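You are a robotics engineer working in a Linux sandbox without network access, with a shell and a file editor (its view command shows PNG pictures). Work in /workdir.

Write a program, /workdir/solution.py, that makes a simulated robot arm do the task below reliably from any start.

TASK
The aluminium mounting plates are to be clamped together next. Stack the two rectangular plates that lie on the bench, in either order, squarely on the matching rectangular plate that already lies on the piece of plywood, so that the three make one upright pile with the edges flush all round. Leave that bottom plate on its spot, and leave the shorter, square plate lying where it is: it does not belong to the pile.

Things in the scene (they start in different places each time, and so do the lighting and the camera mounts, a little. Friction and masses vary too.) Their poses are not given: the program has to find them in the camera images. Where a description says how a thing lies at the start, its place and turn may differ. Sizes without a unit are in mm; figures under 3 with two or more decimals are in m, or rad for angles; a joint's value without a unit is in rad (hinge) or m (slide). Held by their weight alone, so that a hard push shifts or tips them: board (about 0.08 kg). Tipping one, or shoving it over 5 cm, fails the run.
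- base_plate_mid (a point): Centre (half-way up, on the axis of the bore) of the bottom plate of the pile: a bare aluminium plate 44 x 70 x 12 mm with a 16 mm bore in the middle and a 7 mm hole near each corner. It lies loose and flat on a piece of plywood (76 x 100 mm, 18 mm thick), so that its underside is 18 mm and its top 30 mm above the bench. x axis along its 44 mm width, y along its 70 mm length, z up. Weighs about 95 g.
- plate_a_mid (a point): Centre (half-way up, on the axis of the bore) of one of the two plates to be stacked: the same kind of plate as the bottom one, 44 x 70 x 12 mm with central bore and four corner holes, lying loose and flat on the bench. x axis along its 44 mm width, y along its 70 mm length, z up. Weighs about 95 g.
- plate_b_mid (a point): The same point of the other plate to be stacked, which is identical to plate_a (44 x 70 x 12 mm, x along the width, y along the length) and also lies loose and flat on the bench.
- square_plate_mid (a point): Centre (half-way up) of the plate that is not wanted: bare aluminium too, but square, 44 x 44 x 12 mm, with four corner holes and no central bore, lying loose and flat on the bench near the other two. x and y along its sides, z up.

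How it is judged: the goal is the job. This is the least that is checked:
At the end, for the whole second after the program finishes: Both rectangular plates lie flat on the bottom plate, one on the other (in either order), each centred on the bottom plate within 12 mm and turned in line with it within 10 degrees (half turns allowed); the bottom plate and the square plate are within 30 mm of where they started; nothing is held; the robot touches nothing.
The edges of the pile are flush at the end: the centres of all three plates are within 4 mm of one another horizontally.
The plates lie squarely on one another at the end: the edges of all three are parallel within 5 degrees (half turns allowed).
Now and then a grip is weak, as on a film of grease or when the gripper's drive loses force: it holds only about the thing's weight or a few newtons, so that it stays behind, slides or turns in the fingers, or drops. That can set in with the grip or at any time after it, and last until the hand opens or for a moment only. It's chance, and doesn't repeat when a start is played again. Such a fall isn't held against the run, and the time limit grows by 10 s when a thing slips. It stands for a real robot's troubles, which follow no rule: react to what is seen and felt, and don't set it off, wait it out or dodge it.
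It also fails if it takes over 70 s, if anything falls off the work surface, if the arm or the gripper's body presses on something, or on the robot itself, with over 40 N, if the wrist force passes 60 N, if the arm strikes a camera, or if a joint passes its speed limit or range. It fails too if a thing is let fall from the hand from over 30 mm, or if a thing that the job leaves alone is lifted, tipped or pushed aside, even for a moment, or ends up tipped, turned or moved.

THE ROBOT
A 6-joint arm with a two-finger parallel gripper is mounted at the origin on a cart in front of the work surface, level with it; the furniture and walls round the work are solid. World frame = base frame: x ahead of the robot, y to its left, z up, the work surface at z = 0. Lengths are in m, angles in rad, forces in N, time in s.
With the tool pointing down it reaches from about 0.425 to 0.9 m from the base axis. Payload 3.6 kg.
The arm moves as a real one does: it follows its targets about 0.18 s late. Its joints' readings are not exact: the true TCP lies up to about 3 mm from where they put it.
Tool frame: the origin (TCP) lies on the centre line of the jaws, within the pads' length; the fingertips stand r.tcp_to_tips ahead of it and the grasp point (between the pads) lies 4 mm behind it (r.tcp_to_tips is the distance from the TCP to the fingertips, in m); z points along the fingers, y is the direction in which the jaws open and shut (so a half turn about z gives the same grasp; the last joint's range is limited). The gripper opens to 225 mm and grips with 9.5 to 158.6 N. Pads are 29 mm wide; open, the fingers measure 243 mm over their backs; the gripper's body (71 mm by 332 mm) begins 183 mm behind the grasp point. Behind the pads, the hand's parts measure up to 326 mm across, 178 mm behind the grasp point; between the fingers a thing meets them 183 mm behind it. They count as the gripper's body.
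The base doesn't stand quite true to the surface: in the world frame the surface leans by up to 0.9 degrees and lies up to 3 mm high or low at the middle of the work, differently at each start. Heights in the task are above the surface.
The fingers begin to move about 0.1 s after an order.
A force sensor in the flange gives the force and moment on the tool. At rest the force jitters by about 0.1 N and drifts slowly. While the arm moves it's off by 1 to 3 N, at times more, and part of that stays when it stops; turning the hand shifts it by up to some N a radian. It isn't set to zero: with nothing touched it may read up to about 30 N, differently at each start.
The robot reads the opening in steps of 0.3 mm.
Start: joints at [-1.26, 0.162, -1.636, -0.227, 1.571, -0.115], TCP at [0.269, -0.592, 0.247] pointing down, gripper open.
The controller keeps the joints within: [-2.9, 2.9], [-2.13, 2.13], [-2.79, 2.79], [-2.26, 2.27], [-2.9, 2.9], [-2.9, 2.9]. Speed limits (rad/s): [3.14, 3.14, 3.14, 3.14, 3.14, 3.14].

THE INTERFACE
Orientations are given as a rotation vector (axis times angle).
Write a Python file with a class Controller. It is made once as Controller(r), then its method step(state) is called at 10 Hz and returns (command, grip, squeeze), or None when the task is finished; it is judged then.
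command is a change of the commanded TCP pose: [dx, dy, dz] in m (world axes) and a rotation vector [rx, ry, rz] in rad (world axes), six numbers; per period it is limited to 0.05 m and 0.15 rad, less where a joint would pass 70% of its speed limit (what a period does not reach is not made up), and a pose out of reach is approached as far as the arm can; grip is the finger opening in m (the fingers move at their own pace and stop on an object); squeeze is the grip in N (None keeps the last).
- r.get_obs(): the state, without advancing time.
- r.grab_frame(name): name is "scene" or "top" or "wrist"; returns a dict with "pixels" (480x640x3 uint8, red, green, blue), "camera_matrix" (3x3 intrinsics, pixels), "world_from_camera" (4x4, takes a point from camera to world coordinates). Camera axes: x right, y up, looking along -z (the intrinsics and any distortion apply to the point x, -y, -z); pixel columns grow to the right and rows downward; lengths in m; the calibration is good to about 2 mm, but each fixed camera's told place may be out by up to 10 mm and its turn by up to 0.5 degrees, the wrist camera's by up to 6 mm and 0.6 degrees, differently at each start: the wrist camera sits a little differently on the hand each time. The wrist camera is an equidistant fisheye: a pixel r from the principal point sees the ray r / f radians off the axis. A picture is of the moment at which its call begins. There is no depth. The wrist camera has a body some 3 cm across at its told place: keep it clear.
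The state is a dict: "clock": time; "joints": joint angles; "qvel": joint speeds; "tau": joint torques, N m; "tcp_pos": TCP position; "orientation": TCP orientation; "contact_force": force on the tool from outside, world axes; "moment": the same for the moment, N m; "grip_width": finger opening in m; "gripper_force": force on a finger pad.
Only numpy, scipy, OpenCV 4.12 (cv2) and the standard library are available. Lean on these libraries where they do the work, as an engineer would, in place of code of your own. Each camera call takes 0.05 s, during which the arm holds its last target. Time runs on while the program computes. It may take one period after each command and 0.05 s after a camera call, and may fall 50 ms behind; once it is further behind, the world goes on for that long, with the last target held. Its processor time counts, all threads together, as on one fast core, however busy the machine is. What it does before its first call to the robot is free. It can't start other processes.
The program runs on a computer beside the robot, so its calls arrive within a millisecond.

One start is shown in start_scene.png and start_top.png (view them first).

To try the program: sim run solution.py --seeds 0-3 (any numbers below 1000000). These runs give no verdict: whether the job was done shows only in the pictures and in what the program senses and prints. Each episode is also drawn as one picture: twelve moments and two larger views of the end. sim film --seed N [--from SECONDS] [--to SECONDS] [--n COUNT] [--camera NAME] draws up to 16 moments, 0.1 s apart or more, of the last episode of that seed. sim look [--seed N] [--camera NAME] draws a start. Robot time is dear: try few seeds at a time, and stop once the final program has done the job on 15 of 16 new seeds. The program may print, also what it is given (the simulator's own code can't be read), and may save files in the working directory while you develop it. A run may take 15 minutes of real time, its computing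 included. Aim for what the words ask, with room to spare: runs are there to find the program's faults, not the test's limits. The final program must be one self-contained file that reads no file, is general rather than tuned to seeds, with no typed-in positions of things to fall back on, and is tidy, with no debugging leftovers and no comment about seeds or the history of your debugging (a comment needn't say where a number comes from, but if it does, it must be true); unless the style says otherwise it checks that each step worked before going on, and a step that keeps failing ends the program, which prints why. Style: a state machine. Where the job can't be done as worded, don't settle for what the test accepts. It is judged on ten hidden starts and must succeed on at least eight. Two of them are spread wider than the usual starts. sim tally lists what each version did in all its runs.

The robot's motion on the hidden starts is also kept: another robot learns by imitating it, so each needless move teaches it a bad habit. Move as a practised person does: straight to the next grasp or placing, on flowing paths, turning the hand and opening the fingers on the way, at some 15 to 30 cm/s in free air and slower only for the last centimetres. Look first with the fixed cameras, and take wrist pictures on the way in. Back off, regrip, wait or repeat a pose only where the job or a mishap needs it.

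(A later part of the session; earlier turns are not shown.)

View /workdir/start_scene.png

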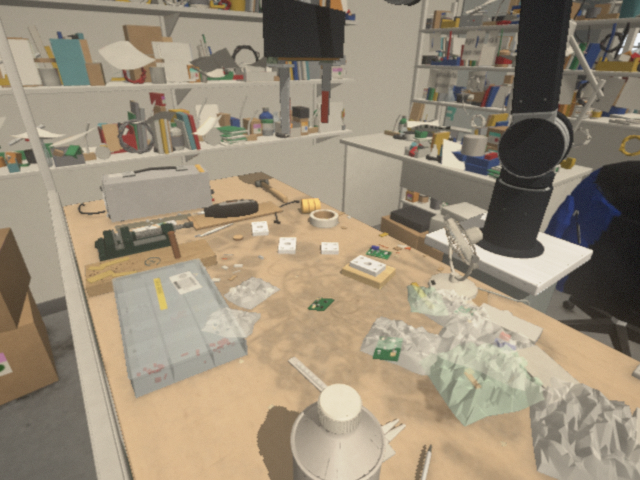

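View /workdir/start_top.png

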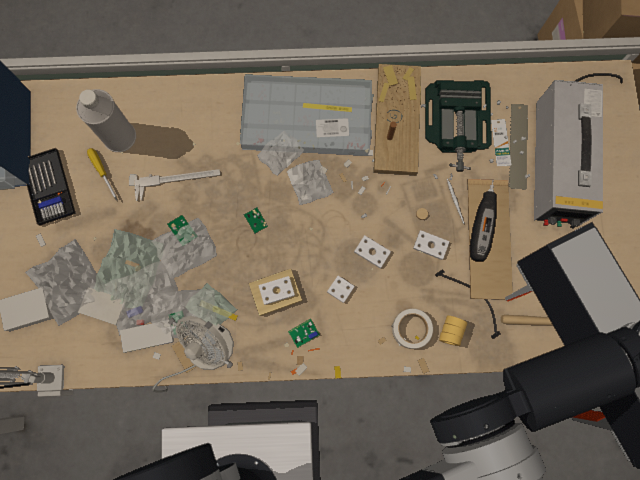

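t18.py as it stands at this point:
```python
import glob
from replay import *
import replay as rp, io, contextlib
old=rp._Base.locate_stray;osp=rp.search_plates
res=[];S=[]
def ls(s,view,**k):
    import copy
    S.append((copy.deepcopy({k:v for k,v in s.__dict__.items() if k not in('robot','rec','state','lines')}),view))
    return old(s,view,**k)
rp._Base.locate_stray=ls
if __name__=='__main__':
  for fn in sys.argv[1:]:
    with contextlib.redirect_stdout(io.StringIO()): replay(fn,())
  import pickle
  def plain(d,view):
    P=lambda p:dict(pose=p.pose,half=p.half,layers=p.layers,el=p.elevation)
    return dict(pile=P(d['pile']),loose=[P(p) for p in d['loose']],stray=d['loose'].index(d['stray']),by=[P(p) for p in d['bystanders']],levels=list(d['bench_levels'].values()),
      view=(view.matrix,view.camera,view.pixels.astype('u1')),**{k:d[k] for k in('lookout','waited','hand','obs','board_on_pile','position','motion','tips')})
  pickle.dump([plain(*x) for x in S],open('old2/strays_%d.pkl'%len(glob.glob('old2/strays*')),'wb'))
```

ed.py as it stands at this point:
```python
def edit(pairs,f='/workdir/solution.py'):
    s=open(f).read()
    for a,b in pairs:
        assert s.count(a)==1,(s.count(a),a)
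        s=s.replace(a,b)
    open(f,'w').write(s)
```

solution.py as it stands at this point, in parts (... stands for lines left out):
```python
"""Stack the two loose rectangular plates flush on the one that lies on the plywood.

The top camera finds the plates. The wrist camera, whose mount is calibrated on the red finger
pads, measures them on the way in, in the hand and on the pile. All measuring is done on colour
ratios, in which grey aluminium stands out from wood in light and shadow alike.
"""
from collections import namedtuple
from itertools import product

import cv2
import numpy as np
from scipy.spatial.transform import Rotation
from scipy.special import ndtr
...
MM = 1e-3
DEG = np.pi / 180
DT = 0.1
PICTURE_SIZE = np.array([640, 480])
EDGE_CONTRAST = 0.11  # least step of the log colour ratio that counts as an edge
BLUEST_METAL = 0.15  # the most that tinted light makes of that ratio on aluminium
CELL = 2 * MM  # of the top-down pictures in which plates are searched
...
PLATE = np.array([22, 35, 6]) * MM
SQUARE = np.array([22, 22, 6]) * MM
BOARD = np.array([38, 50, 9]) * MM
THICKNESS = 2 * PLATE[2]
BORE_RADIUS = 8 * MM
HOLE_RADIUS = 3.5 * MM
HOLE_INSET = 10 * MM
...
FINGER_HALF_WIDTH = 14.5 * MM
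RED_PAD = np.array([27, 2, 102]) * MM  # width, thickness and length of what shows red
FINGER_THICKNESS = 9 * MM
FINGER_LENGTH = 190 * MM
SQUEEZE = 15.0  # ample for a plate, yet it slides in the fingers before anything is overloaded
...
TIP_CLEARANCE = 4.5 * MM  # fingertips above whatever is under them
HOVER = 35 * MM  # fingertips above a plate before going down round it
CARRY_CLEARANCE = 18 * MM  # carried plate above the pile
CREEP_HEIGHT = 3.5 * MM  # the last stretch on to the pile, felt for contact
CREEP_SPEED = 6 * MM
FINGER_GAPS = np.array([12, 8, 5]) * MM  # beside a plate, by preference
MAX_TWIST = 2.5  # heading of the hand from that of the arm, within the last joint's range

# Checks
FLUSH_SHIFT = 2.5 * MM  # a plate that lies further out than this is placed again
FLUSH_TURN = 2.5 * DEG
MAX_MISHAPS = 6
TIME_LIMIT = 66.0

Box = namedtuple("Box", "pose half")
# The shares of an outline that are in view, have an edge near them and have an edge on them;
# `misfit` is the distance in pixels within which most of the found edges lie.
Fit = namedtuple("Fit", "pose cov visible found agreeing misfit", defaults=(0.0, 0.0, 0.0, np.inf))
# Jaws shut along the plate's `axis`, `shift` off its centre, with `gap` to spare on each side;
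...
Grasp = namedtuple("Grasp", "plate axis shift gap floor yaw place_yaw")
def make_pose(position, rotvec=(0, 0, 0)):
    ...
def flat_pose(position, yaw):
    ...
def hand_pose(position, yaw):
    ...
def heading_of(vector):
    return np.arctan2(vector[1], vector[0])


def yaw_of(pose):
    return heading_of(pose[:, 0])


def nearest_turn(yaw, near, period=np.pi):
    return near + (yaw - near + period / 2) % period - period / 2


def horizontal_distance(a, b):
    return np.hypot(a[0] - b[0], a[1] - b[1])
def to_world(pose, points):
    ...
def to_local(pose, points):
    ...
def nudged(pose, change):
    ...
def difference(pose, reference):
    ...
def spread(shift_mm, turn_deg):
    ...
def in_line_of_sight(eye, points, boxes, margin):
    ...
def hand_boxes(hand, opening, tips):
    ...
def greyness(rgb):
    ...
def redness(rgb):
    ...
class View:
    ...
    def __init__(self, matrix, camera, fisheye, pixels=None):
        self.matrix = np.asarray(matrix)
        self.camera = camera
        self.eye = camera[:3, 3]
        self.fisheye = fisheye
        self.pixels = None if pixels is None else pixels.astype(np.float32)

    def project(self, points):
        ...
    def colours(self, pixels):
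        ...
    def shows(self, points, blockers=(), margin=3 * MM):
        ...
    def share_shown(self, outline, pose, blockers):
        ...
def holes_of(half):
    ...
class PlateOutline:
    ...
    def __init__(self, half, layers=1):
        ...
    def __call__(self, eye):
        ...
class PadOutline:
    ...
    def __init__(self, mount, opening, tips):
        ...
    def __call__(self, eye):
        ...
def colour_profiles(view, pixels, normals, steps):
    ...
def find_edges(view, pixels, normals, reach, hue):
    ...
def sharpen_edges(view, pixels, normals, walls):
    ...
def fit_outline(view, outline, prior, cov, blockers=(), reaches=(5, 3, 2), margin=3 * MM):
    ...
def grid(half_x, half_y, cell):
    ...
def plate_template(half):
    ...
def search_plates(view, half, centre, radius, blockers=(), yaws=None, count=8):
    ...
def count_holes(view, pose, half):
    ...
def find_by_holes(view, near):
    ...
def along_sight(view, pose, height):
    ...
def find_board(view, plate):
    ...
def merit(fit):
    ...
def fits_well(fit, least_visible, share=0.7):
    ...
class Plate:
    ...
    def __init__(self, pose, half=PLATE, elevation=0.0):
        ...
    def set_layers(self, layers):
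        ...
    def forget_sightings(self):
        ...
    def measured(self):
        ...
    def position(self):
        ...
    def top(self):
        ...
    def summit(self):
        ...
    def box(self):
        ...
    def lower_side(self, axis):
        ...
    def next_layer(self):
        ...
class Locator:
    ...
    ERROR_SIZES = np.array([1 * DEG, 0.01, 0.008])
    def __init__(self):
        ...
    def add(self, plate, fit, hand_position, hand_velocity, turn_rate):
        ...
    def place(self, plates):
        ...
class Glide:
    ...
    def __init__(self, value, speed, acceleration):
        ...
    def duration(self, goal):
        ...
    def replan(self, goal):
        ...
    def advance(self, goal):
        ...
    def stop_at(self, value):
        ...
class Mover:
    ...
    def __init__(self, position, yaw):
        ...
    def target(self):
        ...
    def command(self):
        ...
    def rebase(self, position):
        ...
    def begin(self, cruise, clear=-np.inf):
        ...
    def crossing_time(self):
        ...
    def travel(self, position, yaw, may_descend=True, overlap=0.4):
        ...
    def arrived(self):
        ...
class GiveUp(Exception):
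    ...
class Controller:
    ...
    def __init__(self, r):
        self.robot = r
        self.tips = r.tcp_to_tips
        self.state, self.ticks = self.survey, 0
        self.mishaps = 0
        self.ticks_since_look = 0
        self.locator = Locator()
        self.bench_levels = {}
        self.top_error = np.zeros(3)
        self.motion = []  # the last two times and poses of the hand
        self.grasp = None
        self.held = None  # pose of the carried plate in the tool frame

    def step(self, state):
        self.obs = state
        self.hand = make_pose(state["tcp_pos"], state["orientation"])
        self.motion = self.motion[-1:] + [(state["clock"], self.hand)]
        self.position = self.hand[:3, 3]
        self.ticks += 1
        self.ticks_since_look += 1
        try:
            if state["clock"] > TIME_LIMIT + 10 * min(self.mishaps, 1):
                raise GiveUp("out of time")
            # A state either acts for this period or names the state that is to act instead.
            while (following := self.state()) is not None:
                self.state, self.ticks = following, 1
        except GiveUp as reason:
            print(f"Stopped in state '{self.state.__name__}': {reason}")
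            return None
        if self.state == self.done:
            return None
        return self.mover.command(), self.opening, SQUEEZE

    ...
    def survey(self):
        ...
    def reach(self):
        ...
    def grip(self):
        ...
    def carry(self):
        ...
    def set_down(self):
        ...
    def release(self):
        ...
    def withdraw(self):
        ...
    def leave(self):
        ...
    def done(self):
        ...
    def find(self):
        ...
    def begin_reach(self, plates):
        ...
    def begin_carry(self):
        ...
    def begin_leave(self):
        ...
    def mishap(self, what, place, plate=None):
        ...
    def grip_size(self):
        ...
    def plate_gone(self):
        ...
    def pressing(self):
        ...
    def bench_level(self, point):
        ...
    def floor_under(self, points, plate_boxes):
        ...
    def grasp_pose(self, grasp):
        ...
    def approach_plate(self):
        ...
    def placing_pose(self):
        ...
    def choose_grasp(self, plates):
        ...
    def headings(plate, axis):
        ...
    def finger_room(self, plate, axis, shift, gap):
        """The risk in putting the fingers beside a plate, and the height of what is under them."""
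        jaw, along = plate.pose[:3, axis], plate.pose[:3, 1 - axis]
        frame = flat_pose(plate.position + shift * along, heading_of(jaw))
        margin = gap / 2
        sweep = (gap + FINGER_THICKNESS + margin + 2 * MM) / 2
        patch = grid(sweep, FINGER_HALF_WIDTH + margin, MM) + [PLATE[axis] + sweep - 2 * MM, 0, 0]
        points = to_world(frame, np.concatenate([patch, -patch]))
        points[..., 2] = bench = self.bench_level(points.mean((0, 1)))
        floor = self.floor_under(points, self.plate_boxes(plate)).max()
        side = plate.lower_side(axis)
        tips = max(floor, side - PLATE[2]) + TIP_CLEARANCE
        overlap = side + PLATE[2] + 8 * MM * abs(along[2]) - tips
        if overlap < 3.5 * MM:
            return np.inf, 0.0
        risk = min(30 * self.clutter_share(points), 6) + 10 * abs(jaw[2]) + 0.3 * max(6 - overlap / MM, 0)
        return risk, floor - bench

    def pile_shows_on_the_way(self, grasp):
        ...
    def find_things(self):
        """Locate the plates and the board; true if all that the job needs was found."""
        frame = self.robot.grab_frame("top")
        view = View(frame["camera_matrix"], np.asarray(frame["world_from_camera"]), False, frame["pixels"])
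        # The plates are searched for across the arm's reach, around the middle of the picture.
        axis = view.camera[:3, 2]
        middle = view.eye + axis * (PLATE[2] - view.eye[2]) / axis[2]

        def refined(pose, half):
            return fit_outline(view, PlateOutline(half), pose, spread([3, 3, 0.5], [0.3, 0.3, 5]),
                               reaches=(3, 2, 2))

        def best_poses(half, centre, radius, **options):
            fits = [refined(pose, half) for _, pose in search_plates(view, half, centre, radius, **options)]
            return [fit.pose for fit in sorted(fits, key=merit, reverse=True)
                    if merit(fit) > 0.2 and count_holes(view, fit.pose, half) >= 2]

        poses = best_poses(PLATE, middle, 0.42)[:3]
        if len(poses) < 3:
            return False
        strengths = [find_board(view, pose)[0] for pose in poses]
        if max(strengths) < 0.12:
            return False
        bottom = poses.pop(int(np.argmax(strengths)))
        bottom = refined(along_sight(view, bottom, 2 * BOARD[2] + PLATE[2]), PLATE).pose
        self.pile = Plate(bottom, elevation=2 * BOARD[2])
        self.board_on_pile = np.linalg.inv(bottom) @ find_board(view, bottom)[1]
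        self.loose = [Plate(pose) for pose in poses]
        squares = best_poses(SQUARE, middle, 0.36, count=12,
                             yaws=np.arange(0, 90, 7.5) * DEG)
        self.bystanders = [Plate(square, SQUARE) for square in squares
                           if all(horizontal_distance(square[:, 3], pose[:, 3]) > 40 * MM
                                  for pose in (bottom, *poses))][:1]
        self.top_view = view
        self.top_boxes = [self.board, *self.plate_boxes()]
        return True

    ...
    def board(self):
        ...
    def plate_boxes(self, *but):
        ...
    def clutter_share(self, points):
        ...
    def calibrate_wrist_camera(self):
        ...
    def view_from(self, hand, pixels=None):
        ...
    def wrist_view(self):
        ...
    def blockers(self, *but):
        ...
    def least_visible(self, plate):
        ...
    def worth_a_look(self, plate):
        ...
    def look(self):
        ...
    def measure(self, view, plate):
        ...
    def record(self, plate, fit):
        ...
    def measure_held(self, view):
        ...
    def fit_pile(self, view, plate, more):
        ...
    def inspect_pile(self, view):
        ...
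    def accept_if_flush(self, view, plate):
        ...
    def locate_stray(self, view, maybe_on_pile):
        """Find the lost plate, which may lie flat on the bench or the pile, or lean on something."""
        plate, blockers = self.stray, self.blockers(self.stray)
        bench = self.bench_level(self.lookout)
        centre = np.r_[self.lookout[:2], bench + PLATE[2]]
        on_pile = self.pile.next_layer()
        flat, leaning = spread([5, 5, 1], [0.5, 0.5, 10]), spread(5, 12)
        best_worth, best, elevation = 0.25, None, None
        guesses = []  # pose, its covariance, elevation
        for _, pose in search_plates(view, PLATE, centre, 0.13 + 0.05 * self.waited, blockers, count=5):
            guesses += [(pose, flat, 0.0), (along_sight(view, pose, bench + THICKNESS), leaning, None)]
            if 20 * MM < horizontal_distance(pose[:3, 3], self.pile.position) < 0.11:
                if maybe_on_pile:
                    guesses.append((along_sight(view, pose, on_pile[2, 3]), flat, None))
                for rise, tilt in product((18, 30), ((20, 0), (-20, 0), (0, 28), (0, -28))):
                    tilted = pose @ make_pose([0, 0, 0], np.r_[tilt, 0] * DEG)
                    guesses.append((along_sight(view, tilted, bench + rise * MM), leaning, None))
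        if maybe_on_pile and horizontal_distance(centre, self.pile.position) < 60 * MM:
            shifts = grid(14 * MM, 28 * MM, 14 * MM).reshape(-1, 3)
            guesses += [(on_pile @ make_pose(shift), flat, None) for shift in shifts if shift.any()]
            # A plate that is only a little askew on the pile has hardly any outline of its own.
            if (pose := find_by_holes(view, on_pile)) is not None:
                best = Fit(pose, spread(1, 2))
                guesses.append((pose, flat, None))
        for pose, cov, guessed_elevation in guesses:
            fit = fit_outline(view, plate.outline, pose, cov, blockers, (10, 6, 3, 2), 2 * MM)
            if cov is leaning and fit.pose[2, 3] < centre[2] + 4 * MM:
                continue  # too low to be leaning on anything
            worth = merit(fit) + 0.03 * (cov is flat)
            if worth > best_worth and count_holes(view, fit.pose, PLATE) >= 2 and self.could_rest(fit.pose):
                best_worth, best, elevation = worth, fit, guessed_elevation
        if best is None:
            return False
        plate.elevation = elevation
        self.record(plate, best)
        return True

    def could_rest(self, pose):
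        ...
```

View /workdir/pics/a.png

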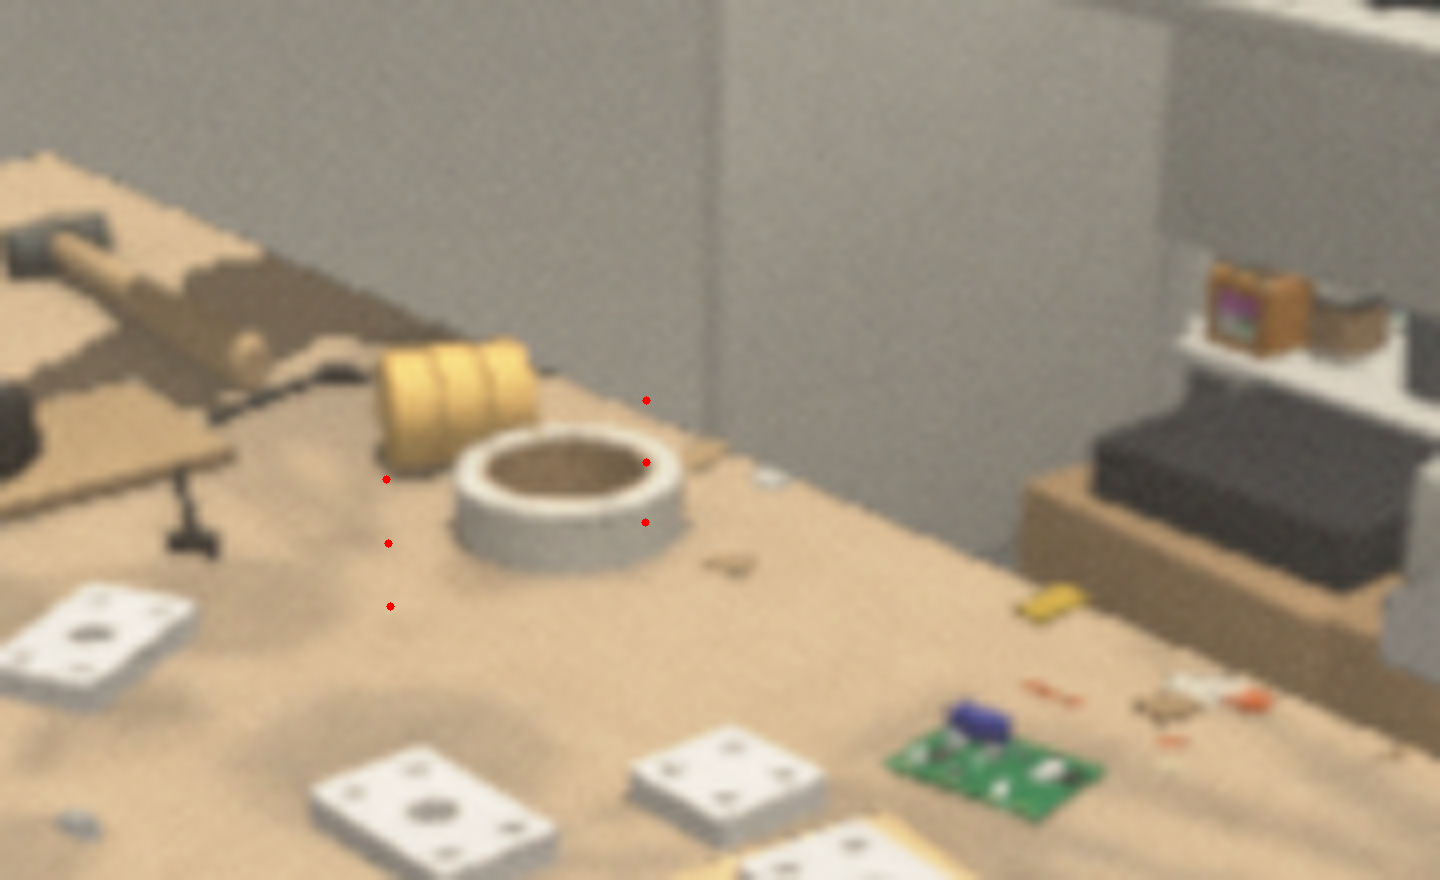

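```bash
cd /workdir && python3 t19.py > before.txt; OFF="((0,.039,0),(0,.040,0))" python3 t18.py old2/lean183b.pkl; sed -i 's/worth = merit(fit) + 0.03 \* (cov is flat)/worth = merit(fit) + 0.3 * fit.agreeing + 0.06 * (cov is flat)/; s/best_worth, best, elevation = 0.25, None, None/best_worth, best, elevation = 0.33, None, None/' solution.py; python3 t19.py > after.txt; diff <(cut -c1-66 before.txt) <(cut -c1-66 after.txt);  (cat solution.py devtail.py; echo "STREAM=1;OFF=((0,.039,0),(0.006,.010,0))"; cat lean.py) > dev.py; sim run dev.py --seeds 183 | grep -v SLOW
```

```text
7c7
< 6 True None 2 [517.39 -93.65  32.48  -0.21  -1.5  171.52] None pil
---
> 6 True None 2 [517.63 -92.64  34.81  -0.04  -0.01 171.57] None pil
18c18
< 17 True None 3 [502.29   9.24  44.83   0.     0.    -5.54] None pi
---
> 17 True None 2 [502.9    7.54  44.62  -0.     0.01  -3.85] None pi
25a26,27
> 25 True 0 2 [412.11 -14.9    9.65   0.     0.   149.94] 0.0 pile [
> 26 True 1 5 [462.88  64.75  39.86   0.     0.   148.82] None pile 
seed 183: ran (31.78 s, 1.23 s of it while the program computed)
  peaks (forces smoothed over 0.04 s; joint_speed as a share of its limit): {'wrist_N': 10.25, 'joint_speed': 0.41}
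  printed:
    6.6 s: the plate slipped from the fingers
    13.1 s: the plate does not lie flush
    25.6 s: the plate does not lie flush
    Both plates lie flush on the bottom plate.
    tag 291149
    0.00 GRASP [ 476.87 -423.99    6.02   -0.03   -0.01   82.91] axis 0 [0. 5. 0.] yaws [-65.6   -7.09  58.59]
    3.22 GRIPPED err [ 0.18 -0.37  0.67] detour False press 0.0
    6.17 GRASP-DROP
    7.17 STRAY True [411.36 -14.8    9.69   0.     0.   150.11] 0.0 [0.1  0.1  0.09 0.55]
    7.17 GRASP [411.36 -14.8    9.69   0.     0.   150.11] axis 0 [12.  5.  0.] yaws [58.86 60.11 58.87]
    9.54 GRIPPED err [ 0.16 -0.01  0.11] detour False press 0.0
    12.44 PLACED err [0.16 0.02 5.02] -0.01 press 6.6 dz 0.0
    12.64 GRASP [ 636.08 -295.9     4.38    0.      0.    166.27] axis 1 [ 0. 12.  0.] yaws [ 58.53 -13.73 -31.13]
    13.14 FLUSH False [] holes [ 3.98  1.55 -1.  ]
    13.49 FLUSH False [0.96 0.96 0.88 0.73] holes [4.03 1.41 0.  ]
    13.49 STRAY True [462.74  64.96  40.07   0.     0.   148.87] None [ 0.  0.  0. inf]
    13.49 GRASP [462.74  64.96  40.07   0.     0.   148.87] axis 1 [ 0.    8.   30.05] yaws [ 57.7  -31.13 -31.13]
    16.65 GRIPPED err [-0.03  0.11 -0.02] detour False press 0.0
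    18.10 PLACED err [ 0.31 -0.06  0.01] -0.02 press 8.1 dz 0.1
    18.30 GRASP [ 636.08 -295.9     4.38    0.      0.    166.27] axis 1 [ 0. 12.  0.] yaws [-31.13 -13.73 -31.13]
    18.80 FLUSH True [0.9  0.9  0.86 0.45] holes [1.5 0.  0. ]
    21.90 GRIPPED err [-0.05 -0.15  0.01] detour False press 0.0
    24.55 GRASP-DROP
    24.95 PLACED err [-9.84 -5.4   2.57] 0.00 press 7.1 dz 0.0
    25.65 FLUSH False [] holes [-4.  9.  0.]
    26.00 STRAY True [450.74  56.59  51.97   0.    -0.02 149.09] None [0.34 0.34 0.33 0.4 ]
    26.00 GRASP [450.74  56.59  51.97   0.    -0.02 149.09] axis 1 [-12.    12.    42.14] yaws [-31.01 -30.91 -31.  ]
    27.78 GRIPPED err [0.18 0.14 0.07] detour False press 0.0
    29.43 PLACED err [ 0.4  -0.02 -0.  ] 0.01 press 9.2 dz -0.0
    30.13 FLUSH True [0.91 0.91 0.88 0.34] holes [ 1.49 -0.53  1.  ]
seed 183 drawn, picture: /workdir/pics/film_34_183.png
1 run
```

```bash
cd /workdir && python3 - <<'E'
from ed import edit
edit([('''        risk = min(30 * self.clutter_share(points), 6) + 10 * abs(jaw[2]) + 0.3 * max(6 - overlap / MM, 0)
''','''        risk = 10 * abs(jaw[2]) + 0.3 * max(6 - overlap / MM, 0)
        if tips < bench + 2 * THICKNESS:
            risk += min(30 * self.clutter_share(points), 6)
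'''),
("TIME_LIMIT + 10 * min(self.mishaps, 1)","TIME_LIMIT"),("TIME_LIMIT = 66.0","TIME_LIMIT = 68.0"),
('''        squares = best_poses(SQUARE, middle, 0.36, count=12,
                             yaws=np.arange(0, 90, 7.5) * DEG)
''','''        squares = best_poses(SQUARE, middle, 0.36, count=12, yaws=np.arange(0, 90, 7.5) * DEG)
'''),
('''        self.grasp = None
        self.held = None  # pose of the carried plate in the tool frame
''','''        self.grasp = None
        self.held = None  # pose of the carried plate in the tool frame
        self.resting_force = 0.0  # the vertical force reading with nothing touched
        self.last_width = np.inf
'''),
],f='/workdir/solution.py')
E
python3 -m pyflakes solution.py 2>&1 | head; awk 'length>104 {print FNR": "$0}' solution.py; sed -n '/^class Controller/,$p' solution.py | head -330
```

```bash
cd /workdir && sed -n '/seeing with the top camera/,$p' solution.py; sed -n '/^def search_plates/,/^def along_sight/p' solution.py
```

```text
324:             offsets = offsets + sharpen_edges(view, pixels + offsets[:, None] * normals, normals, widths)
533:         plate.pose = fit.pose.copy() if plate.elevation is None else flat_pose([0, 0, 0], yaw_of(fit.pose))
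940:         floor = max(grasp.plate.lower_side(grasp.axis) - PLATE[2], self.bench_level(position) + grasp.floor)
953:             self.lined_up = stray < gap - 2.5 * MM and abs(self.obs["grip_width"] - self.opening) < 3 * MM
1037:         view = View(frame["camera_matrix"], np.asarray(frame["world_from_camera"]), False, frame["pixels"])
1047:             fits = [refined(pose, half) for _, pose in search_plates(view, half, centre, radius, **options)]
1256:             if worth > best_worth and count_holes(view, fit.pose, PLATE) >= 2 and self.could_rest(fit.pose):
class Controller:
    """State machine: survey, then reach, grip, carry, set_down, release and withdraw for each plate.

    A plate that is lost or lies wrongly leads to `find`, and from there back to `reach`.
    """

    def __init__(self, r):
        self.robot = r
        self.tips = r.tcp_to_tips
        self.state, self.ticks = self.survey, 0
        self.mishaps = 0
        self.ticks_since_look = 0
        self.locator = Locator()
        self.bench_levels = {}
        self.top_error = np.zeros(3)
        self.motion = []  # the last two times and poses of the hand
        self.grasp = None
        self.held = None  # pose of the carried plate in the tool frame
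        self.resting_force = 0.0  # the vertical force reading with nothing touched
        self.last_width = np.inf

    def step(self, state):
        self.obs = state
        self.hand = make_pose(state["tcp_pos"], state["orientation"])
        self.motion = self.motion[-1:] + [(state["clock"], self.hand)]
        self.position = self.hand[:3, 3]
        self.ticks += 1
        self.ticks_since_look += 1
        try:
            if state["clock"] > TIME_LIMIT:
                raise GiveUp("out of time")
            # A state either acts for this period or names the state that is to act instead.
            while (following := self.state()) is not None:
                self.state, self.ticks = following, 1
        except GiveUp as reason:
            print(f"Stopped in state '{self.state.__name__}': {reason}")
            return None
        if self.state == self.done:
            return None
        return self.mover.command(), self.opening, SQUEEZE

    # ---- states

    def survey(self):
        """Find the plates with the top camera and calibrate the wrist camera."""
        self.mover = Mover(self.position, yaw_of(self.hand))
        self.opening = self.obs["grip_width"]
        if self.ticks > 3:
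            raise GiveUp("the cameras do not show the three plates, the plywood and the finger pads")
        if self.find_things() and self.calibrate_wrist_camera():
            return self.begin_reach(self.loose)
        return None

    def reach(self):
        """Travel to the chosen plate, measuring it on the way in, and go down round it."""
        plate = self.grasp.plate
        if not self.lined_up and (self.worth_a_look(plate) or self.worth_a_look(self.pile)):
            self.look()
        self.approach_plate()
        if not self.mover.descending:
            self.resting_force = self.obs["contact_force"][2]
        elif self.pressing() > 8:
            return self.mishap("the fingers met something on the way down", plate.position)
        if self.lined_up:
            if self.mover.arrived() and self.position[2] - self.mover.z.value < 4 * MM:
                return self.grip
        elif self.mover.crossing_time() < DT:
            self.waited += 1
            if self.waited > (25 if plate.measured else 8):
                return self.mishap("the hand could not be lined up with the plate", plate.position)
        return None

    def grip(self):
        """Close the fingers and check by their opening that they have the plate."""
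        self.opening = self.grip_size() - 12 * MM
        width = self.obs["grip_width"]
        stopped = self.ticks > 2 and abs(width - self.last_width) < 0.7 * MM
        self.last_width = width
        excess = width - self.grip_size()
        if stopped and -2 * MM < excess < 4 * MM:
            return self.begin_carry()
        if excess < -3 * MM or self.ticks > 10:
            return self.mishap("the fingers did not close on the plate", self.grasp.plate.position)
        return None

    def carry(self):
        """Lift the plate and bring it to just above the pile, watching both."""
        if self.plate_gone():
            return self.mishap("the plate slipped from the fingers", self.trail[-2])
        self.trail.append(self.position)
        if not self.mover.descending and self.ticks > 2:
            if self.ticks_since_look >= 4 or self.worth_a_look(self.pile):
                self.look()
        position, yaw = self.placing_pose()
        if self.pile.measured:
            if self.detour:
                self.detour = False
                self.mover.begin(self.mover.cruise, self.mover.clear)
        elif self.detour:
            position[:2], yaw = self.viewpoint
            self.waited += self.mover.crossing_time() < DT
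            if self.waited > 15:
                raise GiveUp("the pile cannot be made out")
        elif self.mover.crossing_time() < DT:
            self.detour = True
            self.mover.begin(self.mover.cruise)
            return None
        if not self.mover.descending:
            self.resting_force = self.obs["contact_force"][2]
            self.mover.cruise = max(self.mover.cruise, position[2] + CARRY_CLEARANCE)
        elif self.mover.arrived() or self.pressing() > 6:
            return self.set_down
        self.mover.travel(position + [0, 0, CREEP_HEIGHT], yaw, self.pile.measured, overlap=0.2)
        return None

    def set_down(self):
        """Creep down until the pile takes the plate, or the plate must be resting on it."""
        if self.plate_gone():
            return self.mishap("the plate slipped from the fingers", self.position)
        position, _ = self.placing_pose()
        height = self.position[2] - position[2]
        # Once the arm has slowed down the force reading is steady, and a light touch shows.
        touched = self.pressing() > (2 if self.ticks > 3 else 5)
        if touched or self.position[2] - self.tips < self.pile.top + MM or self.ticks > 30:
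            # A touch tells the pile's height, unless the plate has slid down in the fingers.
            if touched and abs(height) < 2.5 * MM:
                self.pile.pose = nudged(self.pile.pose, np.r_[0, 0, height, 0, 0, 0])
            self.mover.z.stop_at(self.position[2])
            return self.release
        if self.ticks <= 3:
            self.resting_force = self.obs["contact_force"][2]
        self.mover.xy.advance(position[:2])
        if horizontal_distance(self.position, position) < max(height / 2, 1.2 * MM) or self.ticks > 8:
            self.mover.z.stop_at(self.mover.z.value - CREEP_SPEED * DT)
        return None

    def release(self):
        """Open the fingers, then set off for the other plate or away from the finished pile."""
        self.opening = self.grip_size() + 2 * FINGER_GAPS[0]
        if self.obs["grip_width"] < self.grip_size() + 5 * MM:
            if self.ticks > 15:
                raise GiveUp("the fingers do not open")
            return None
        self.placed = self.grasp.plate
        self.placed.pose, self.held = self.hand @ self.held, None
        others = [plate for plate in self.loose if plate is not self.placed]
        if others:
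            self.begin_reach(others)
        else:
            self.begin_leave()
        return self.withdraw

    def withdraw(self):
        """Check the pile while rising from it."""
        if self.position[2] - self.tips > self.placed.top + 6 * MM or self.ticks > 12:
            if not self.accept_if_flush(self.wrist_view(), self.placed):
                return self.mishap("the plate does not lie flush", self.pile.position, self.placed)
            return self.reach if self.loose else self.leave
        if len(self.loose) > 1:
            release_opening = self.opening
            self.approach_plate()
            self.opening = release_opening
        else:
            self.mover.travel(self.lookout, self.mover.yaw.value)
        return None

    def leave(self):
        """Finish rising clear of the pile."""
        if self.mover.arrived():
            return self.done
        self.mover.travel(self.lookout, self.mover.yaw.value)
        return None

    def done(self):
        print("Both plates lie flush on the bottom plate.")

    def find(self):
        """Look for a plate that has come to lie somewhere unknown, from higher up if need be."""
        self.mover.travel(self.lookout, self.lookout_yaw)
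        in_place = horizontal_distance(self.position, self.lookout) < 30 * MM
        if self.ticks < 4 or self.ticks_since_look < 2 or not in_place:
            return None
        if self.position[2] < self.lookout[2] - 30 * MM:
            return None
        view = self.wrist_view()
        over_pile = horizontal_distance(self.lookout, self.pile.position) < 20 * MM
        gained = self.inspect_pile(view)
        if over_pile and gained == 1 and self.accept_if_flush(view, self.stray):
            return self.begin_reach(self.loose) if self.loose else self.begin_leave()
        if self.locate_stray(view, maybe_on_pile=gained != 0):
            beside_pile = horizontal_distance(self.stray.position, self.pile.position) < 0.13
            if beside_pile and self.stray.position[2] < self.pile.top + 2 * MM:
                # It may have struck the pile or the board as it fell.
                self.pile.forget_sightings()
            return self.begin_reach([self.stray])
        if self.mover.arrived():
            self.waited += 1
            if self.waited > 4:
                raise GiveUp("the lost plate is nowhere to be seen")
            self.lookout[2] += 40 * MM
            self.lookout_yaw += np.sign(heading_of(self.lookout) - self.lookout_yaw) * 70 * DEG
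            self.mover.begin(self.lookout[2])
        return None

    # ---- transitions

    def begin_reach(self, plates):
        self.grasp = self.choose_grasp(plates)
        if self.grasp.plate.elevation is not None:
            self.grasp.plate.seen_at = np.inf
        self.lined_up, self.waited = False, 0
        # The fingers cross above any plate that they start beside, and above the pile.
        nearby = [plate.summit for plate in (self.pile, *self.loose)
                  if horizontal_distance(plate.position, self.position) < 0.2]
        clear = max(nearby, default=0.0) + self.tips + 8 * MM
        self.mover.begin(max(self.grasp.plate.summit + self.tips + HOVER, clear + 15 * MM), clear)
        return self.reach

    def begin_carry(self):
        plate = self.grasp.plate
        # The jaws have centred the plate and turned it square to them.
        self.held = np.linalg.inv(self.hand) @ plate.pose
        jaw = self.held[:3, self.grasp.axis]
        self.held = nudged(self.held, np.r_[0, -self.held[1, 3], 0,
                                            np.cross(jaw, [0, np.sign(jaw[1]), 0])])
        plate.forget_sightings()
        self.mover.rebase(self.position)
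        cruise = max(self.placing_pose()[0][2] + CARRY_CLEARANCE, self.position[2] + 15 * MM)
        self.mover.begin(cruise, min(self.position[2] + 15 * MM, cruise - 5 * MM))
        self.detour = not self.pile.measured and not self.pile_shows_on_the_way(self.grasp)
        # From short of the pile, facing it, the camera sees it past the carried plate.
        way = (self.pile.position - self.position)[:2]
        arm = heading_of(self.pile.position)
        twist = np.clip(nearest_turn(heading_of(way) - arm, 0, 2 * np.pi), -MAX_TWIST, MAX_TWIST)
        self.viewpoint = self.pile.position[:2] - 90 * MM * way / np.linalg.norm(way), arm + twist
        self.trail = [self.position] * 2
        self.waited = 0
        return self.carry

    def begin_leave(self):
        self.lookout = np.r_[self.mover.xy.value, max(self.mover.z.value, self.pile.top + 90 * MM)]
        self.mover.begin(self.lookout[2])
        return self.leave

    def mishap(self, what, place, plate=None):
        print(f"{self.obs['clock']:.1f} s: {what}")
        self.mishaps += 1
        if self.mishaps > MAX_MISHAPS:
            raise GiveUp(f"too many mishaps, the last being that {what}")
        self.stray, self.held = plate or self.grasp.plate, None
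        self.stray.forget_sightings()
        if self.state != self.withdraw:
            self.opening = self.grip_size() + 2 * self.grasp.gap
        near_pile = horizontal_distance(self.position, self.pile.position) < 0.15
        floor = self.pile.top + THICKNESS if near_pile else self.bench_level(place) + THICKNESS
        self.lookout = np.r_[place[:2], floor + self.tips + 50 * MM]
        self.lookout_yaw = float(self.mover.yaw.value)
        self.mover.begin(self.lookout[2], floor + self.tips)
        self.waited = 0
        return self.find

    # ---- feeling

    def grip_size(self):
        return 2 * PLATE[self.grasp.axis]

    def plate_gone(self):
        return self.obs["grip_width"] < self.grip_size() - 3 * MM

    def pressing(self):
        return self.obs["contact_force"][2] - self.resting_force

    # ---- planning

    def bench_level(self, point):
        """Height of the bench near a point, from the plates measured so far."""
        if not self.bench_levels:
            return 0.0
        samples = np.array(list(self.bench_levels.values()))
        distances = np.linalg.norm(samples[:, :2] - point[:2], axis=1)
        return np.average(samples[:, 2], weights=1 / (distances + 10 * MM) ** 2)

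    def floor_under(self, points, plate_boxes):
        """Height of the bench, the board or one of the plates under each point of a grid."""
        floor = np.full(points.shape[:-1], self.bench_level(points.mean((0, 1))))
        for box in (self.board, *plate_boxes):
            over = np.all(np.abs(to_local(box.pose, points)[..., :2]) < box.half[:2], -1)
            floor[over] = np.maximum(floor[over], box.pose[2, 3] + box.half[2])
        return floor

    def grasp_pose(self, grasp):
        """Where the hand must be for a grasp, given the latest measurement of its plate."""
        pose = grasp.plate.pose
        position = pose[:3, 3] + grasp.shift * pose[:3, 1 - grasp.axis]
        floor = max(grasp.plate.lower_side(grasp.axis) - PLATE[2], self.bench_level(position) + grasp.floor)
        position[2] = floor + TIP_CLEARANCE + self.tips
        return position, nearest_turn(heading_of(pose[:, grasp.axis]) + np.pi / 2, grasp.yaw)

    def approach_plate(self):
        """One period of the way to the grasp; the fingers pass the plate only once lined up."""
        plate, gap = self.grasp.plate, self.grasp.gap
        position, yaw = self.grasp_pose(self.grasp)
        self.opening = self.grip_size() + 2 * gap
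        threshold = plate.summit + self.tips + 6 * MM
        if not self.lined_up and self.mover.descending and self.mover.z.value < threshold + 20 * MM:
            # The arm strays sideways for a moment when its joints reverse.
            stray = horizontal_distance(self.position, position) + 0.1 * (self.position[2] - threshold)
            self.lined_up = stray < gap - 2.5 * MM and abs(self.obs["grip_width"] - self.opening) < 3 * MM
            if not self.lined_up:
                position[2] = threshold
        self.mover.travel(position, yaw, may_descend=plate.seen_at < 0.13)

    def placing_pose(self):
        """Where the hand must be for the carried plate to rest flush on the pile."""
        upright = hand_pose([0, 0, 0], 0) @ self.held
        yaw = nearest_turn(yaw_of(self.pile.pose) - yaw_of(upright), self.grasp.place_yaw)
        position = self.pile.next_layer()[:3, 3] - to_world(hand_pose([0, 0, 0], yaw), self.held[:3, 3])
        position[2] += np.abs(upright[2, :3]) @ PLATE - PLATE[2]
        return position, yaw

    def choose_grasp(self, plates):
        """The grasp with room for the fingers that needs the least travel and turning."""
        options = []
        for plate, axis in product(plates, (0, 1)):
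            room = (np.inf,)
            for gap, shift in product(FINGER_GAPS, np.array([0, -6, 6, -12, 12]) * MM):
                awkwardness = (0.15 * abs(shift) + 0.12 * (FINGER_GAPS[0] - gap)) / MM
                if awkwardness < room[0]:
                    risk, floor = self.finger_room(plate, axis, shift, gap)
                    room = min(room, (awkwardness + risk, shift, gap, floor))
```

```text
    # ---- seeing with the top camera

    def find_things(self):
        """Locate the plates and the board; true if all that the job needs was found."""
        frame = self.robot.grab_frame("top")
        view = View(frame["camera_matrix"], np.asarray(frame["world_from_camera"]), False, frame["pixels"])
        # The plates are searched for across the arm's reach, around the middle of the picture.
        axis = view.camera[:3, 2]
        middle = view.eye + axis * (PLATE[2] - view.eye[2]) / axis[2]

        def refined(pose, half):
            return fit_outline(view, PlateOutline(half), pose, spread([3, 3, 0.5], [0.3, 0.3, 5]),
                               reaches=(3, 2, 2))

        def best_poses(half, centre, radius, **options):
            fits = [refined(pose, half) for _, pose in search_plates(view, half, centre, radius, **options)]
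            return [fit.pose for fit in sorted(fits, key=merit, reverse=True)
                    if merit(fit) > 0.2 and count_holes(view, fit.pose, half) >= 2]

        poses = best_poses(PLATE, middle, 0.42)[:3]
        if len(poses) < 3:
            return False
        strengths = [find_board(view, pose)[0] for pose in poses]
        if max(strengths) < 0.12:
            return False
        bottom = poses.pop(int(np.argmax(strengths)))
        bottom = refined(along_sight(view, bottom, 2 * BOARD[2] + PLATE[2]), PLATE).pose
        self.pile = Plate(bottom, elevation=2 * BOARD[2])
        self.board_on_pile = np.linalg.inv(bottom) @ find_board(view, bottom)[1]
        self.loose = [Plate(pose) for pose in poses]
        squares = best_poses(SQUARE, middle, 0.36, count=12, yaws=np.arange(0, 90, 7.5) * DEG)
        self.bystanders = [Plate(square, SQUARE) for square in squares
                           if all(horizontal_distance(square[:, 3], pose[:, 3]) > 40 * MM
                                  for pose in (bottom, *poses))][:1]
        self.top_view = view
        self.top_boxes = [self.board, *self.plate_boxes()]
        return True

    @property
    def board(self):
        return Box(self.pile.pose @ self.board_on_pile, BOARD)

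    def plate_boxes(self, *but):
        return [plate.box for plate in (self.pile, *self.loose, *self.bystanders) if plate not in but]

    def clutter_share(self, points):
        """The share of some points on the bench at which the top picture shows other things."""
        view, points = self.top_view, points - self.top_error
        around = points.mean((0, 1)) + grid(0.1, 0.1, 5 * MM)
        bench = np.median(greyness(view.colours(view.project(around))))
        hue = cv2.blur(greyness(view.colours(view.project(points))), (3, 3))
        return np.mean((np.abs(hue - bench) > 0.08) & view.shows(points, self.top_boxes))

    # ---- seeing with the wrist camera

    def calibrate_wrist_camera(self):
        """Find the camera's true mount from where it sees the finger pads."""
        hand = self.robot.get_obs()
        frame = self.robot.grab_frame("wrist")
        self.lens = frame["camera_matrix"]
        self.told_mount = (np.linalg.inv(make_pose(hand["tcp_pos"], hand["orientation"]))
                           @ frame["world_from_camera"])
        fit = fit_outline(View(self.lens, np.eye(4), True, frame["pixels"]),
                          PadOutline(self.told_mount, hand["grip_width"], self.tips),
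                          np.eye(4), spread(3.5, 0.35), reaches=(14, 8, 4, 2, 2))
        self.mount = self.told_mount @ np.linalg.inv(fit.pose)
        return fits_well(fit, 0.5)

    def view_from(self, hand, pixels=None):
        return View(self.lens, hand @ self.mount, True, pixels)

    def wrist_view(self):
        frame = self.robot.grab_frame("wrist")
        self.ticks_since_look = 0
        self.hand = frame["world_from_camera"] @ np.linalg.inv(self.told_mount)
        return self.view_from(self.hand, frame["pixels"])

    def blockers(self, *but):
        """What hides a plate or merges with it in the wrist picture: the hand and other plates."""
        boxes = hand_boxes(self.hand, self.obs["grip_width"], self.tips)
        if self.held is None:
            return boxes + self.plate_boxes(*but)
        carried = [] if self.grasp.plate in but else [Box(self.hand @ self.held, PLATE)]
        return boxes + carried + self.plate_boxes(self.grasp.plate, *but)

    def least_visible(self, plate):
        """A plate that may lie on the pile has only part of its outline free."""
        return 0.1 if plate.elevation is None else 0.35 if plate.measured else 0.55

    def worth_a_look(self, plate):
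        """Whether a wrist picture now would show the plate from nearer than the last one did."""
        distance = horizontal_distance(plate.position, self.position)
        if distance > min(0.25, plate.seen_at - 15 * MM):
            return False
        if self.ticks_since_look < (2 if distance < 0.14 else 3):
            return False
        shown = self.view_from(self.hand).share_shown(plate.outline, plate.pose, self.blockers(plate))
        return shown > self.least_visible(plate)

    def look(self):
        view = self.wrist_view()
        carried = None if self.held is None else self.grasp.plate
        if carried:
            self.measure_held(view)
        for plate in (*self.loose, self.pile, *self.bystanders):
            if plate is not carried:
                self.measure(view, plate)

    def measure(self, view, plate):
        """Improve the estimate of a lying plate from a wrist picture."""
        blockers = self.blockers(plate)
        least = self.least_visible(plate)
        if horizontal_distance(plate.position, self.position) > min(0.3, plate.seen_at + 10 * MM):
            return
        if view.share_shown(plate.outline, plate.pose, blockers) < least:
            return
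        prior = plate.pose
        if plate not in self.bench_levels and not plate.sightings:
            matches = search_plates(view, plate.half, plate.position, 30 * MM, blockers,
                                    yaws=[yaw_of(prior)], count=1)
            prior = matches[0][1] if matches else prior
        tilt = 2 if plate.summit > plate.top + 2 * MM else 0.5
        cov = spread([4, 4, 4], [tilt, tilt, 1 if plate.sightings else 3])
        fit = fit_outline(view, plate.outline, prior, cov, blockers, reaches=(7, 4, 2),
                          margin=3 * MM if plate.elevation is not None else 1.5 * MM)
        if not fits_well(fit, min(least, 0.3), 0.6):
            return
        if not self.bench_levels:
            # The first sighting shows the top camera's error, which the other things share.
            self.top_error = fit.pose[:3, 3] - plate.position
            for other in (*self.loose, self.pile, *self.bystanders):
                other.pose = nudged(other.pose, np.r_[self.top_error, 0, 0, 0])
        self.record(plate, fit)

    def record(self, plate, fit):
        """Add a sighting, and bring the places of the plates and the bench level up to date."""
        (then, earlier), (now, later) = self.motion[-2:]
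        rate = difference(later, earlier) / (now - then)
        self.locator.add(plate, fit, self.position, rate[:3], rate[5])
        plates = (*self.loose, self.pile, *self.bystanders)
        self.locator.place(plates)
        for seen in plates:
            if seen.sightings and seen.elevation is not None:
                self.bench_levels[seen] = seen.position - [0, 0, seen.half[2] + seen.elevation]

    def measure_held(self, view):
        """Follow the plate in the fingers, where it may have slid or turned about the jaws' axis."""
        plate = self.grasp.plate
        axes = np.kron(np.eye(2), self.hand[:3, :3])
        for cov, reaches in ((spread([1, 0.4, 0.2], [0.05, 0.1, 0.5]), (4, 3)),
                             (spread([5, 0.7, 3], [1, 15, 1]), (10, 6, 4, 3))):
            fit = fit_outline(view, plate.outline, self.hand @ self.held, axes @ cov @ axes.T,
                              self.blockers(plate), reaches)
            if fit.visible < 0.4:
                return
            if fit.found > 0.7 * fit.visible and fit.misfit < 1.3:
                self.held = np.linalg.inv(self.hand) @ fit.pose
                return

    def fit_pile(self, view, plate, more):
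        """Fit the pile as it is known, or with so many more layers, to a picture."""
        return fit_outline(view, PlateOutline(PLATE, self.pile.layers + more), self.pile.pose,
                           spread([4, 4, 0.7], [0.4, 0.4, 4]), self.blockers(self.pile, plate),
                           reaches=(9, 5, 3, 2))

    def inspect_pile(self, view):
        """Whether the outline shows the stray plate on the pile (1) or not (0); None if unclear."""
        fits = [self.fit_pile(view, self.stray, more) for more in (0, 1)]
        more = int(merit(fits[1]) > merit(fits[0]))
        if merit(fits[more]) < 0.7:
            return None
        if more == 0 and horizontal_distance(fits[0].pose[:3, 3], self.pile.position) > 3 * MM:
            # It has been knocked.
            self.pile.forget_sightings()
            self.pile.pose = flat_pose(fits[0].pose[:3, 3], yaw_of(fits[0].pose))
        return more

    def accept_if_flush(self, view, plate):
        """Count a plate as stacked if its holes show it where it belongs on the pile."""
        pile = self.pile
        pose = find_by_holes(view, pile.next_layer())
        if pose is None:
            return False
        error = difference(pose, pile.next_layer())
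        if np.hypot(*error[:2]) > FLUSH_SHIFT or abs(error[5]) > FLUSH_TURN:
            return False
        fit = self.fit_pile(view, plate, 1)
        if fit.found < 0.5:
            return False
        pile.forget_sightings()
        pile.set_layers(pile.layers + 1)
        self.record(pile, fit)
        self.loose.remove(plate)
        return True

    def locate_stray(self, view, maybe_on_pile):
        """Find the lost plate, which may lie flat on the bench or the pile, or lean on something."""
        plate, blockers = self.stray, self.blockers(self.stray)
        bench = self.bench_level(self.lookout)
        centre = np.r_[self.lookout[:2], bench + PLATE[2]]
        on_pile = self.pile.next_layer()
        flat, leaning = spread([5, 5, 1], [0.5, 0.5, 10]), spread(5, 12)
        best_worth, best, elevation = 0.33, None, None
        guesses = []  # pose, its covariance, elevation
        for _, pose in search_plates(view, PLATE, centre, 0.13 + 0.05 * self.waited, blockers, count=5):
            guesses += [(pose, flat, 0.0), (along_sight(view, pose, bench + THICKNESS), leaning, None)]
            if 20 * MM < horizontal_distance(pose[:3, 3], self.pile.position) < 0.11:
                if maybe_on_pile:
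                    guesses.append((along_sight(view, pose, on_pile[2, 3]), flat, None))
                for rise, tilt in product((18, 30), ((20, 0), (-20, 0), (0, 28), (0, -28))):
                    tilted = pose @ make_pose([0, 0, 0], np.r_[tilt, 0] * DEG)
                    guesses.append((along_sight(view, tilted, bench + rise * MM), leaning, None))
        if maybe_on_pile and horizontal_distance(centre, self.pile.position) < 60 * MM:
            shifts = grid(14 * MM, 28 * MM, 14 * MM).reshape(-1, 3)
            guesses += [(on_pile @ make_pose(shift), flat, None) for shift in shifts if shift.any()]
            # A plate that is only a little askew on the pile has hardly any outline of its own.
            if (pose := find_by_holes(view, on_pile)) is not None:
                best = Fit(pose, spread(1, 2))
                guesses.append((pose, flat, None))
        for pose, cov, guessed_elevation in guesses:
            fit = fit_outline(view, plate.outline, pose, cov, blockers, (10, 6, 3, 2), 2 * MM)
            if cov is leaning and fit.pose[2, 3] < centre[2] + 4 * MM:
                continue  # too low to be leaning on anything
            worth = merit(fit) + 0.3 * fit.agreeing + 0.06 * (cov is flat)
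            if worth > best_worth and count_holes(view, fit.pose, PLATE) >= 2 and self.could_rest(fit.pose):
                best_worth, best, elevation = worth, fit, guessed_elevation
        if best is None:
            return False
        plate.elevation = elevation
        self.record(plate, best)
        return True

    def could_rest(self, pose):
        """Whether a plate could lie so: neither in the air nor sunk into anything."""
        underside = to_world(pose, grid(*(PLATE[:2] - 4 * MM), 3 * MM) - [0, 0, PLATE[2]])
        heights = underside[..., 2] - self.floor_under(underside, self.plate_boxes(self.stray))
        return -5 * MM < heights.min() < 8 * MM
def search_plates(view, half, centre, radius, blockers=(), yaws=None, count=8):
    """The best matches (score, pose) of a plate lying flat within a radius of a point."""
    template = plate_template(half)
    points = grid(radius + 45 * MM, radius + 45 * MM, CELL) + centre + [0, 0, half[2] / 2]
    image = greyness(view.colours(view.project(points)))
    shown = view.shows(points, blockers, MM)
    if shown.sum() < template.size:
        return []
    wood = np.percentile(image[shown], 30)
    # Blue and green things are as unlike the metal as wood is.
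    image = np.maximum(np.minimum(image, 2 * BLUEST_METAL - image), wood)
    image = np.where(shown, image, wood / 2).astype(np.float32)
    middle = len(image) // 2
    matches = []
    for yaw in np.arange(0, np.pi, 7.5 * DEG) if yaws is None else yaws:
        turn = cv2.getRotationMatrix2D((middle, middle), yaw / DEG, 1)
        turned = cv2.warpAffine(image, turn, image.shape, borderMode=cv2.BORDER_REPLICATE)
        scores = cv2.matchTemplate(turned, template, cv2.TM_CCOEFF_NORMED)
        peaks = np.argwhere((scores > 0.3) & (scores == cv2.dilate(scores, np.ones((9, 9)))))
        offsets = (peaks + np.array(template.shape) // 2 - middle)[:, ::-1] * CELL
        places = to_world(flat_pose(centre, yaw), np.c_[offsets, np.zeros(len(peaks))])
        matches += [(scores[row, column], place, yaw) for (row, column), place, offset
                    in zip(peaks, places, offsets) if np.hypot(*offset) < radius]
    best = []
    for score, place, yaw in sorted(matches, key=lambda match: -match[0]):
        if all(np.linalg.norm(place - pose[:3, 3]) > 25 * MM for _, pose in best):
            best.append((float(score), flat_pose(place, yaw)))
            if len(best) == count:
                break
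    return best


def count_holes(view, pose, half):
    """How many of a plate's holes show darker or browner than the metal all round them."""
    spokes = np.array([[0, 0], [1, 0], [0, 1], [-1, 0], [0, -1]])
    spots = np.array([centre + (radius + 3 * MM) * spokes for centre, radius in holes_of(half)])
    rgb = view.colours(view.project(to_world(pose, np.insert(spots, 2, half[2], axis=2))))
    shades = np.stack([np.log(rgb[..., 2] + 5), greyness(rgb)], -1)
    return np.sum(np.any(shades[:, 0] < shades[:, 1:].min(1) - 0.16, -1))


def find_by_holes(view, near):
    """The pose of a plate that lies flat near a given one, from its four dark corner holes."""
    cell = 0.5 * MM
    points = to_world(near, grid(56 * MM, 56 * MM, cell) + [0, 0, PLATE[2]])
    blue = np.log(view.colours(view.project(points))[..., 2] + 5)
    # Dark spots smaller than the kernel remain, while shadows and their edges drop out.
    spots = cv2.morphologyEx(blue, cv2.MORPH_BLACKHAT, np.ones((19, 19)))
    disc = cv2.getStructuringElement(cv2.MORPH_ELLIPSE, (13, 13)).astype(np.float32)
    spots = cv2.filter2D(np.minimum(spots, 0.3), -1, disc / disc.sum())
    middle, reach = len(spots) // 2, round(18 * MM / cell)
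    holes = middle + np.rint([centre / cell for centre, _ in holes_of(PLATE)[:4]]).astype(int)
    best_contrast, best = EDGE_CONTRAST, None
    for degrees in range(-25, 26):
        turn = cv2.getRotationMatrix2D((middle, middle), degrees, 1)
        turned = cv2.warpAffine(spots, turn, spots.shape)
        windows = [turned[y - reach:y + reach + 1, x - reach:x + reach + 1] for x, y in holes]
        _, score, _, peak = cv2.minMaxLoc(np.prod(windows, 0))
        if score ** 0.25 > best_contrast:
            shift = make_pose([*np.subtract(peak, reach) * cell, 0])
            best_contrast, best = score ** 0.25, near @ flat_pose([0, 0, 0], degrees * DEG) @ shift
    return best


def along_sight(view, pose, height):
```

```bash
cd /workdir && python3 - <<'E'
from ed import edit
edit([('''            offsets = offsets + sharpen_edges(view, pixels + offsets[:, None] * normals, normals, widths)
''','''            offsets += sharpen_edges(view, pixels + offsets[:, None] * normals, normals, widths)
'''),
('''        plate.pose = fit.pose.copy() if plate.elevation is None else flat_pose([0, 0, 0], yaw_of(fit.pose))
''','''        plate.pose = fit.pose.copy() if plate.elevation is None else levelled(fit.pose)
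'''),
('''def nearest_turn(''','''def levelled(pose):
    return flat_pose(pose[:3, 3], yaw_of(pose))


def nearest_turn('''),
("self.pile.pose = flat_pose(fits[0].pose[:3, 3], yaw_of(fits[0].pose))","self.pile.pose = levelled(fits[0].pose)"),
('''        floor = max(grasp.plate.lower_side(grasp.axis) - PLATE[2], self.bench_level(position) + grasp.floor)
        position[2] = floor + TIP_CLEARANCE + self.tips
''','''        underside = grasp.plate.lower_side(grasp.axis) - PLATE[2]
        floor = self.bench_level(position) + grasp.floor
        position[2] = max(underside, floor) + TIP_CLEARANCE + self.tips
'''),
('''            stray = horizontal_distance(self.position, position) + 0.1 * (self.position[2] - threshold)
            self.lined_up = stray < gap - 2.5 * MM and abs(self.obs["grip_width"] - self.opening) < 3 * MM
''','''            offset = horizontal_distance(self.position, position) + 0.1 * (self.position[2] - threshold)
            opened = abs(self.obs["grip_width"] - self.opening) < 3 * MM
            self.lined_up = opened and offset < gap - 2.5 * MM
'''),
('''np.asarray(frame["world_from_camera"]), False''','''frame["world_from_camera"], False'''),
('''        self.camera = camera
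        self.eye = camera[:3, 3]
''','''        self.camera = np.asarray(camera)
        self.eye = self.camera[:3, 3]
'''),
('''        def best_poses(half, centre, radius, **options):
            fits = [refined(pose, half) for _, pose in search_plates(view, half, centre, radius, **options)]
''','''        def best_poses(half, radius, **options):
            matches = search_plates(view, half, middle, radius, **options)
            fits = [refined(pose, half) for _, pose in matches]
'''),
("best_poses(PLATE, middle, 0.42)","best_poses(PLATE, 0.42)"),("best_poses(SQUARE, middle, 0.36,","best_poses(SQUARE, 0.36,"),
('''            if worth > best_worth and count_holes(view, fit.pose, PLATE) >= 2 and self.could_rest(fit.pose):
''','''            if worth > best_worth and self.could_rest(fit.pose) and has_holes(view, fit.pose, PLATE):
'''),
("count_holes(view, fit.pose, half) >= 2]","has_holes(view, fit.pose, half)]"),
('''def count_holes(view, pose, half):
    """How many of a plate's holes show darker or browner than the metal all round them."""''','''def has_holes(view, pose, half):
    """Whether two or more of a plate's holes show darker or browner than the metal round them."""'''),
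("shades[:, 1:].min(1) - 0.16, -1))\n","shades[:, 1:].min(1) - 0.16, -1)) >= 2\n"),
('''The top camera finds the plates. The wrist camera, whose mount is calibrated on the red finger
pads, measures them on the way in, in the hand and on the pile. All measuring is done on colour
ratios, in which grey aluminium stands out from wood in light and shadow alike.
''','''The top camera finds the plates. The wrist camera, whose mount is calibrated on the red finger
pads, measures them on the way in, in the hand and on the pile. Outlines are fitted to colour
ratios, in which grey aluminium stands out from wood in light and shadow alike; a plate that lies
on others is measured by its corner holes.
'''),
],f='/workdir/solution.py')
E
python3 -m pyflakes solution.py; awk 'length>104 {print FNR": "$0}' solution.py; sed -i 's/count_holes/has_holes/' t19.py; python3 t19.py | cut -c1-8,11-66 > after2.txt; head -3 after2.txt; python3 scan.py | grep -v tight | tail -11; grep -niE "seed|debug|todo|open\(" solution.py; md5sum solution.py; sim run solution.py --seeds 5001-5004
```

```text
0 True 0rue [ 497.7  -153.67    4.18    0.      0.    163.98] 0.
1 True Ne True [449.3  -92.39  42.66   0.     0.   161.1 ] None 
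2 True 0rue [ 410.17 -194.51    4.59    0.      0.      3.1 ] 0.
16 not found
34 [1.   1.   0.98]
55 [1.   1.   0.51 1.  ]
124 [1.   0.99 0.47 1.  ]
126 [1.   1.   0.67 0.96]
138 not found
168 [1.   0.99 0.51 0.96]
206 [0.99 0.97 0.48 0.89]
244 [1.  1.  0.6 1. ]
0.3513080239295959 shift (array([0., 6.]), array([237,   1])) gap (array([ 5.,  8., 12.]), array([  6,   1, 231])) turn [ 54.78  92.94 150.82 195.3 ] shows 0.9957983193277311
0ee72716afa27151789c67338b63fd20  solution.py
seed 5001: ran (14.77 s, 0.33 s of it while the program computed)
  peaks (forces smoothed over 0.04 s; joint_speed as a share of its limit): {'wrist_N': 9.8, 'joint_speed': 0.25}
  printed:
    Both plates lie flush on the bottom plate.
seed 5002: ran (14.56 s, 0.31 s of it while the program computed)
  peaks (forces smoothed over 0.04 s; joint_speed as a share of its limit): {'wrist_N': 9.54, 'joint_speed': 0.37}
  printed:
    Both plates lie flush on the bottom plate.
seed 5003: ran (14.25 s, 0.35 s of it while the program computed)
  peaks (forces smoothed over 0.04 s; joint_speed as a share of its limit): {'wrist_N': 6.78, 'joint_speed': 0.21}
  printed:
    Both plates lie flush on the bottom plate.
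seed 5004: ran (14.28 s, 0.33 s of it while the program computed)
  peaks (forces smoothed over 0.04 s; joint_speed as a share of its limit): {'wrist_N': 9.59, 'joint_speed': 0.44}
  printed:
    Both plates lie flush on the bottom plate.
seed 5001 drawn, picture: /workdir/pics/film_38_5001.png
seed 5002 drawn, picture: /workdir/pics/film_38_5002.png
seed 5003 drawn, picture: /workdir/pics/film_38_5003.png
seed 5004 drawn, picture: /workdir/pics/film_38_5004.png
4 run
```

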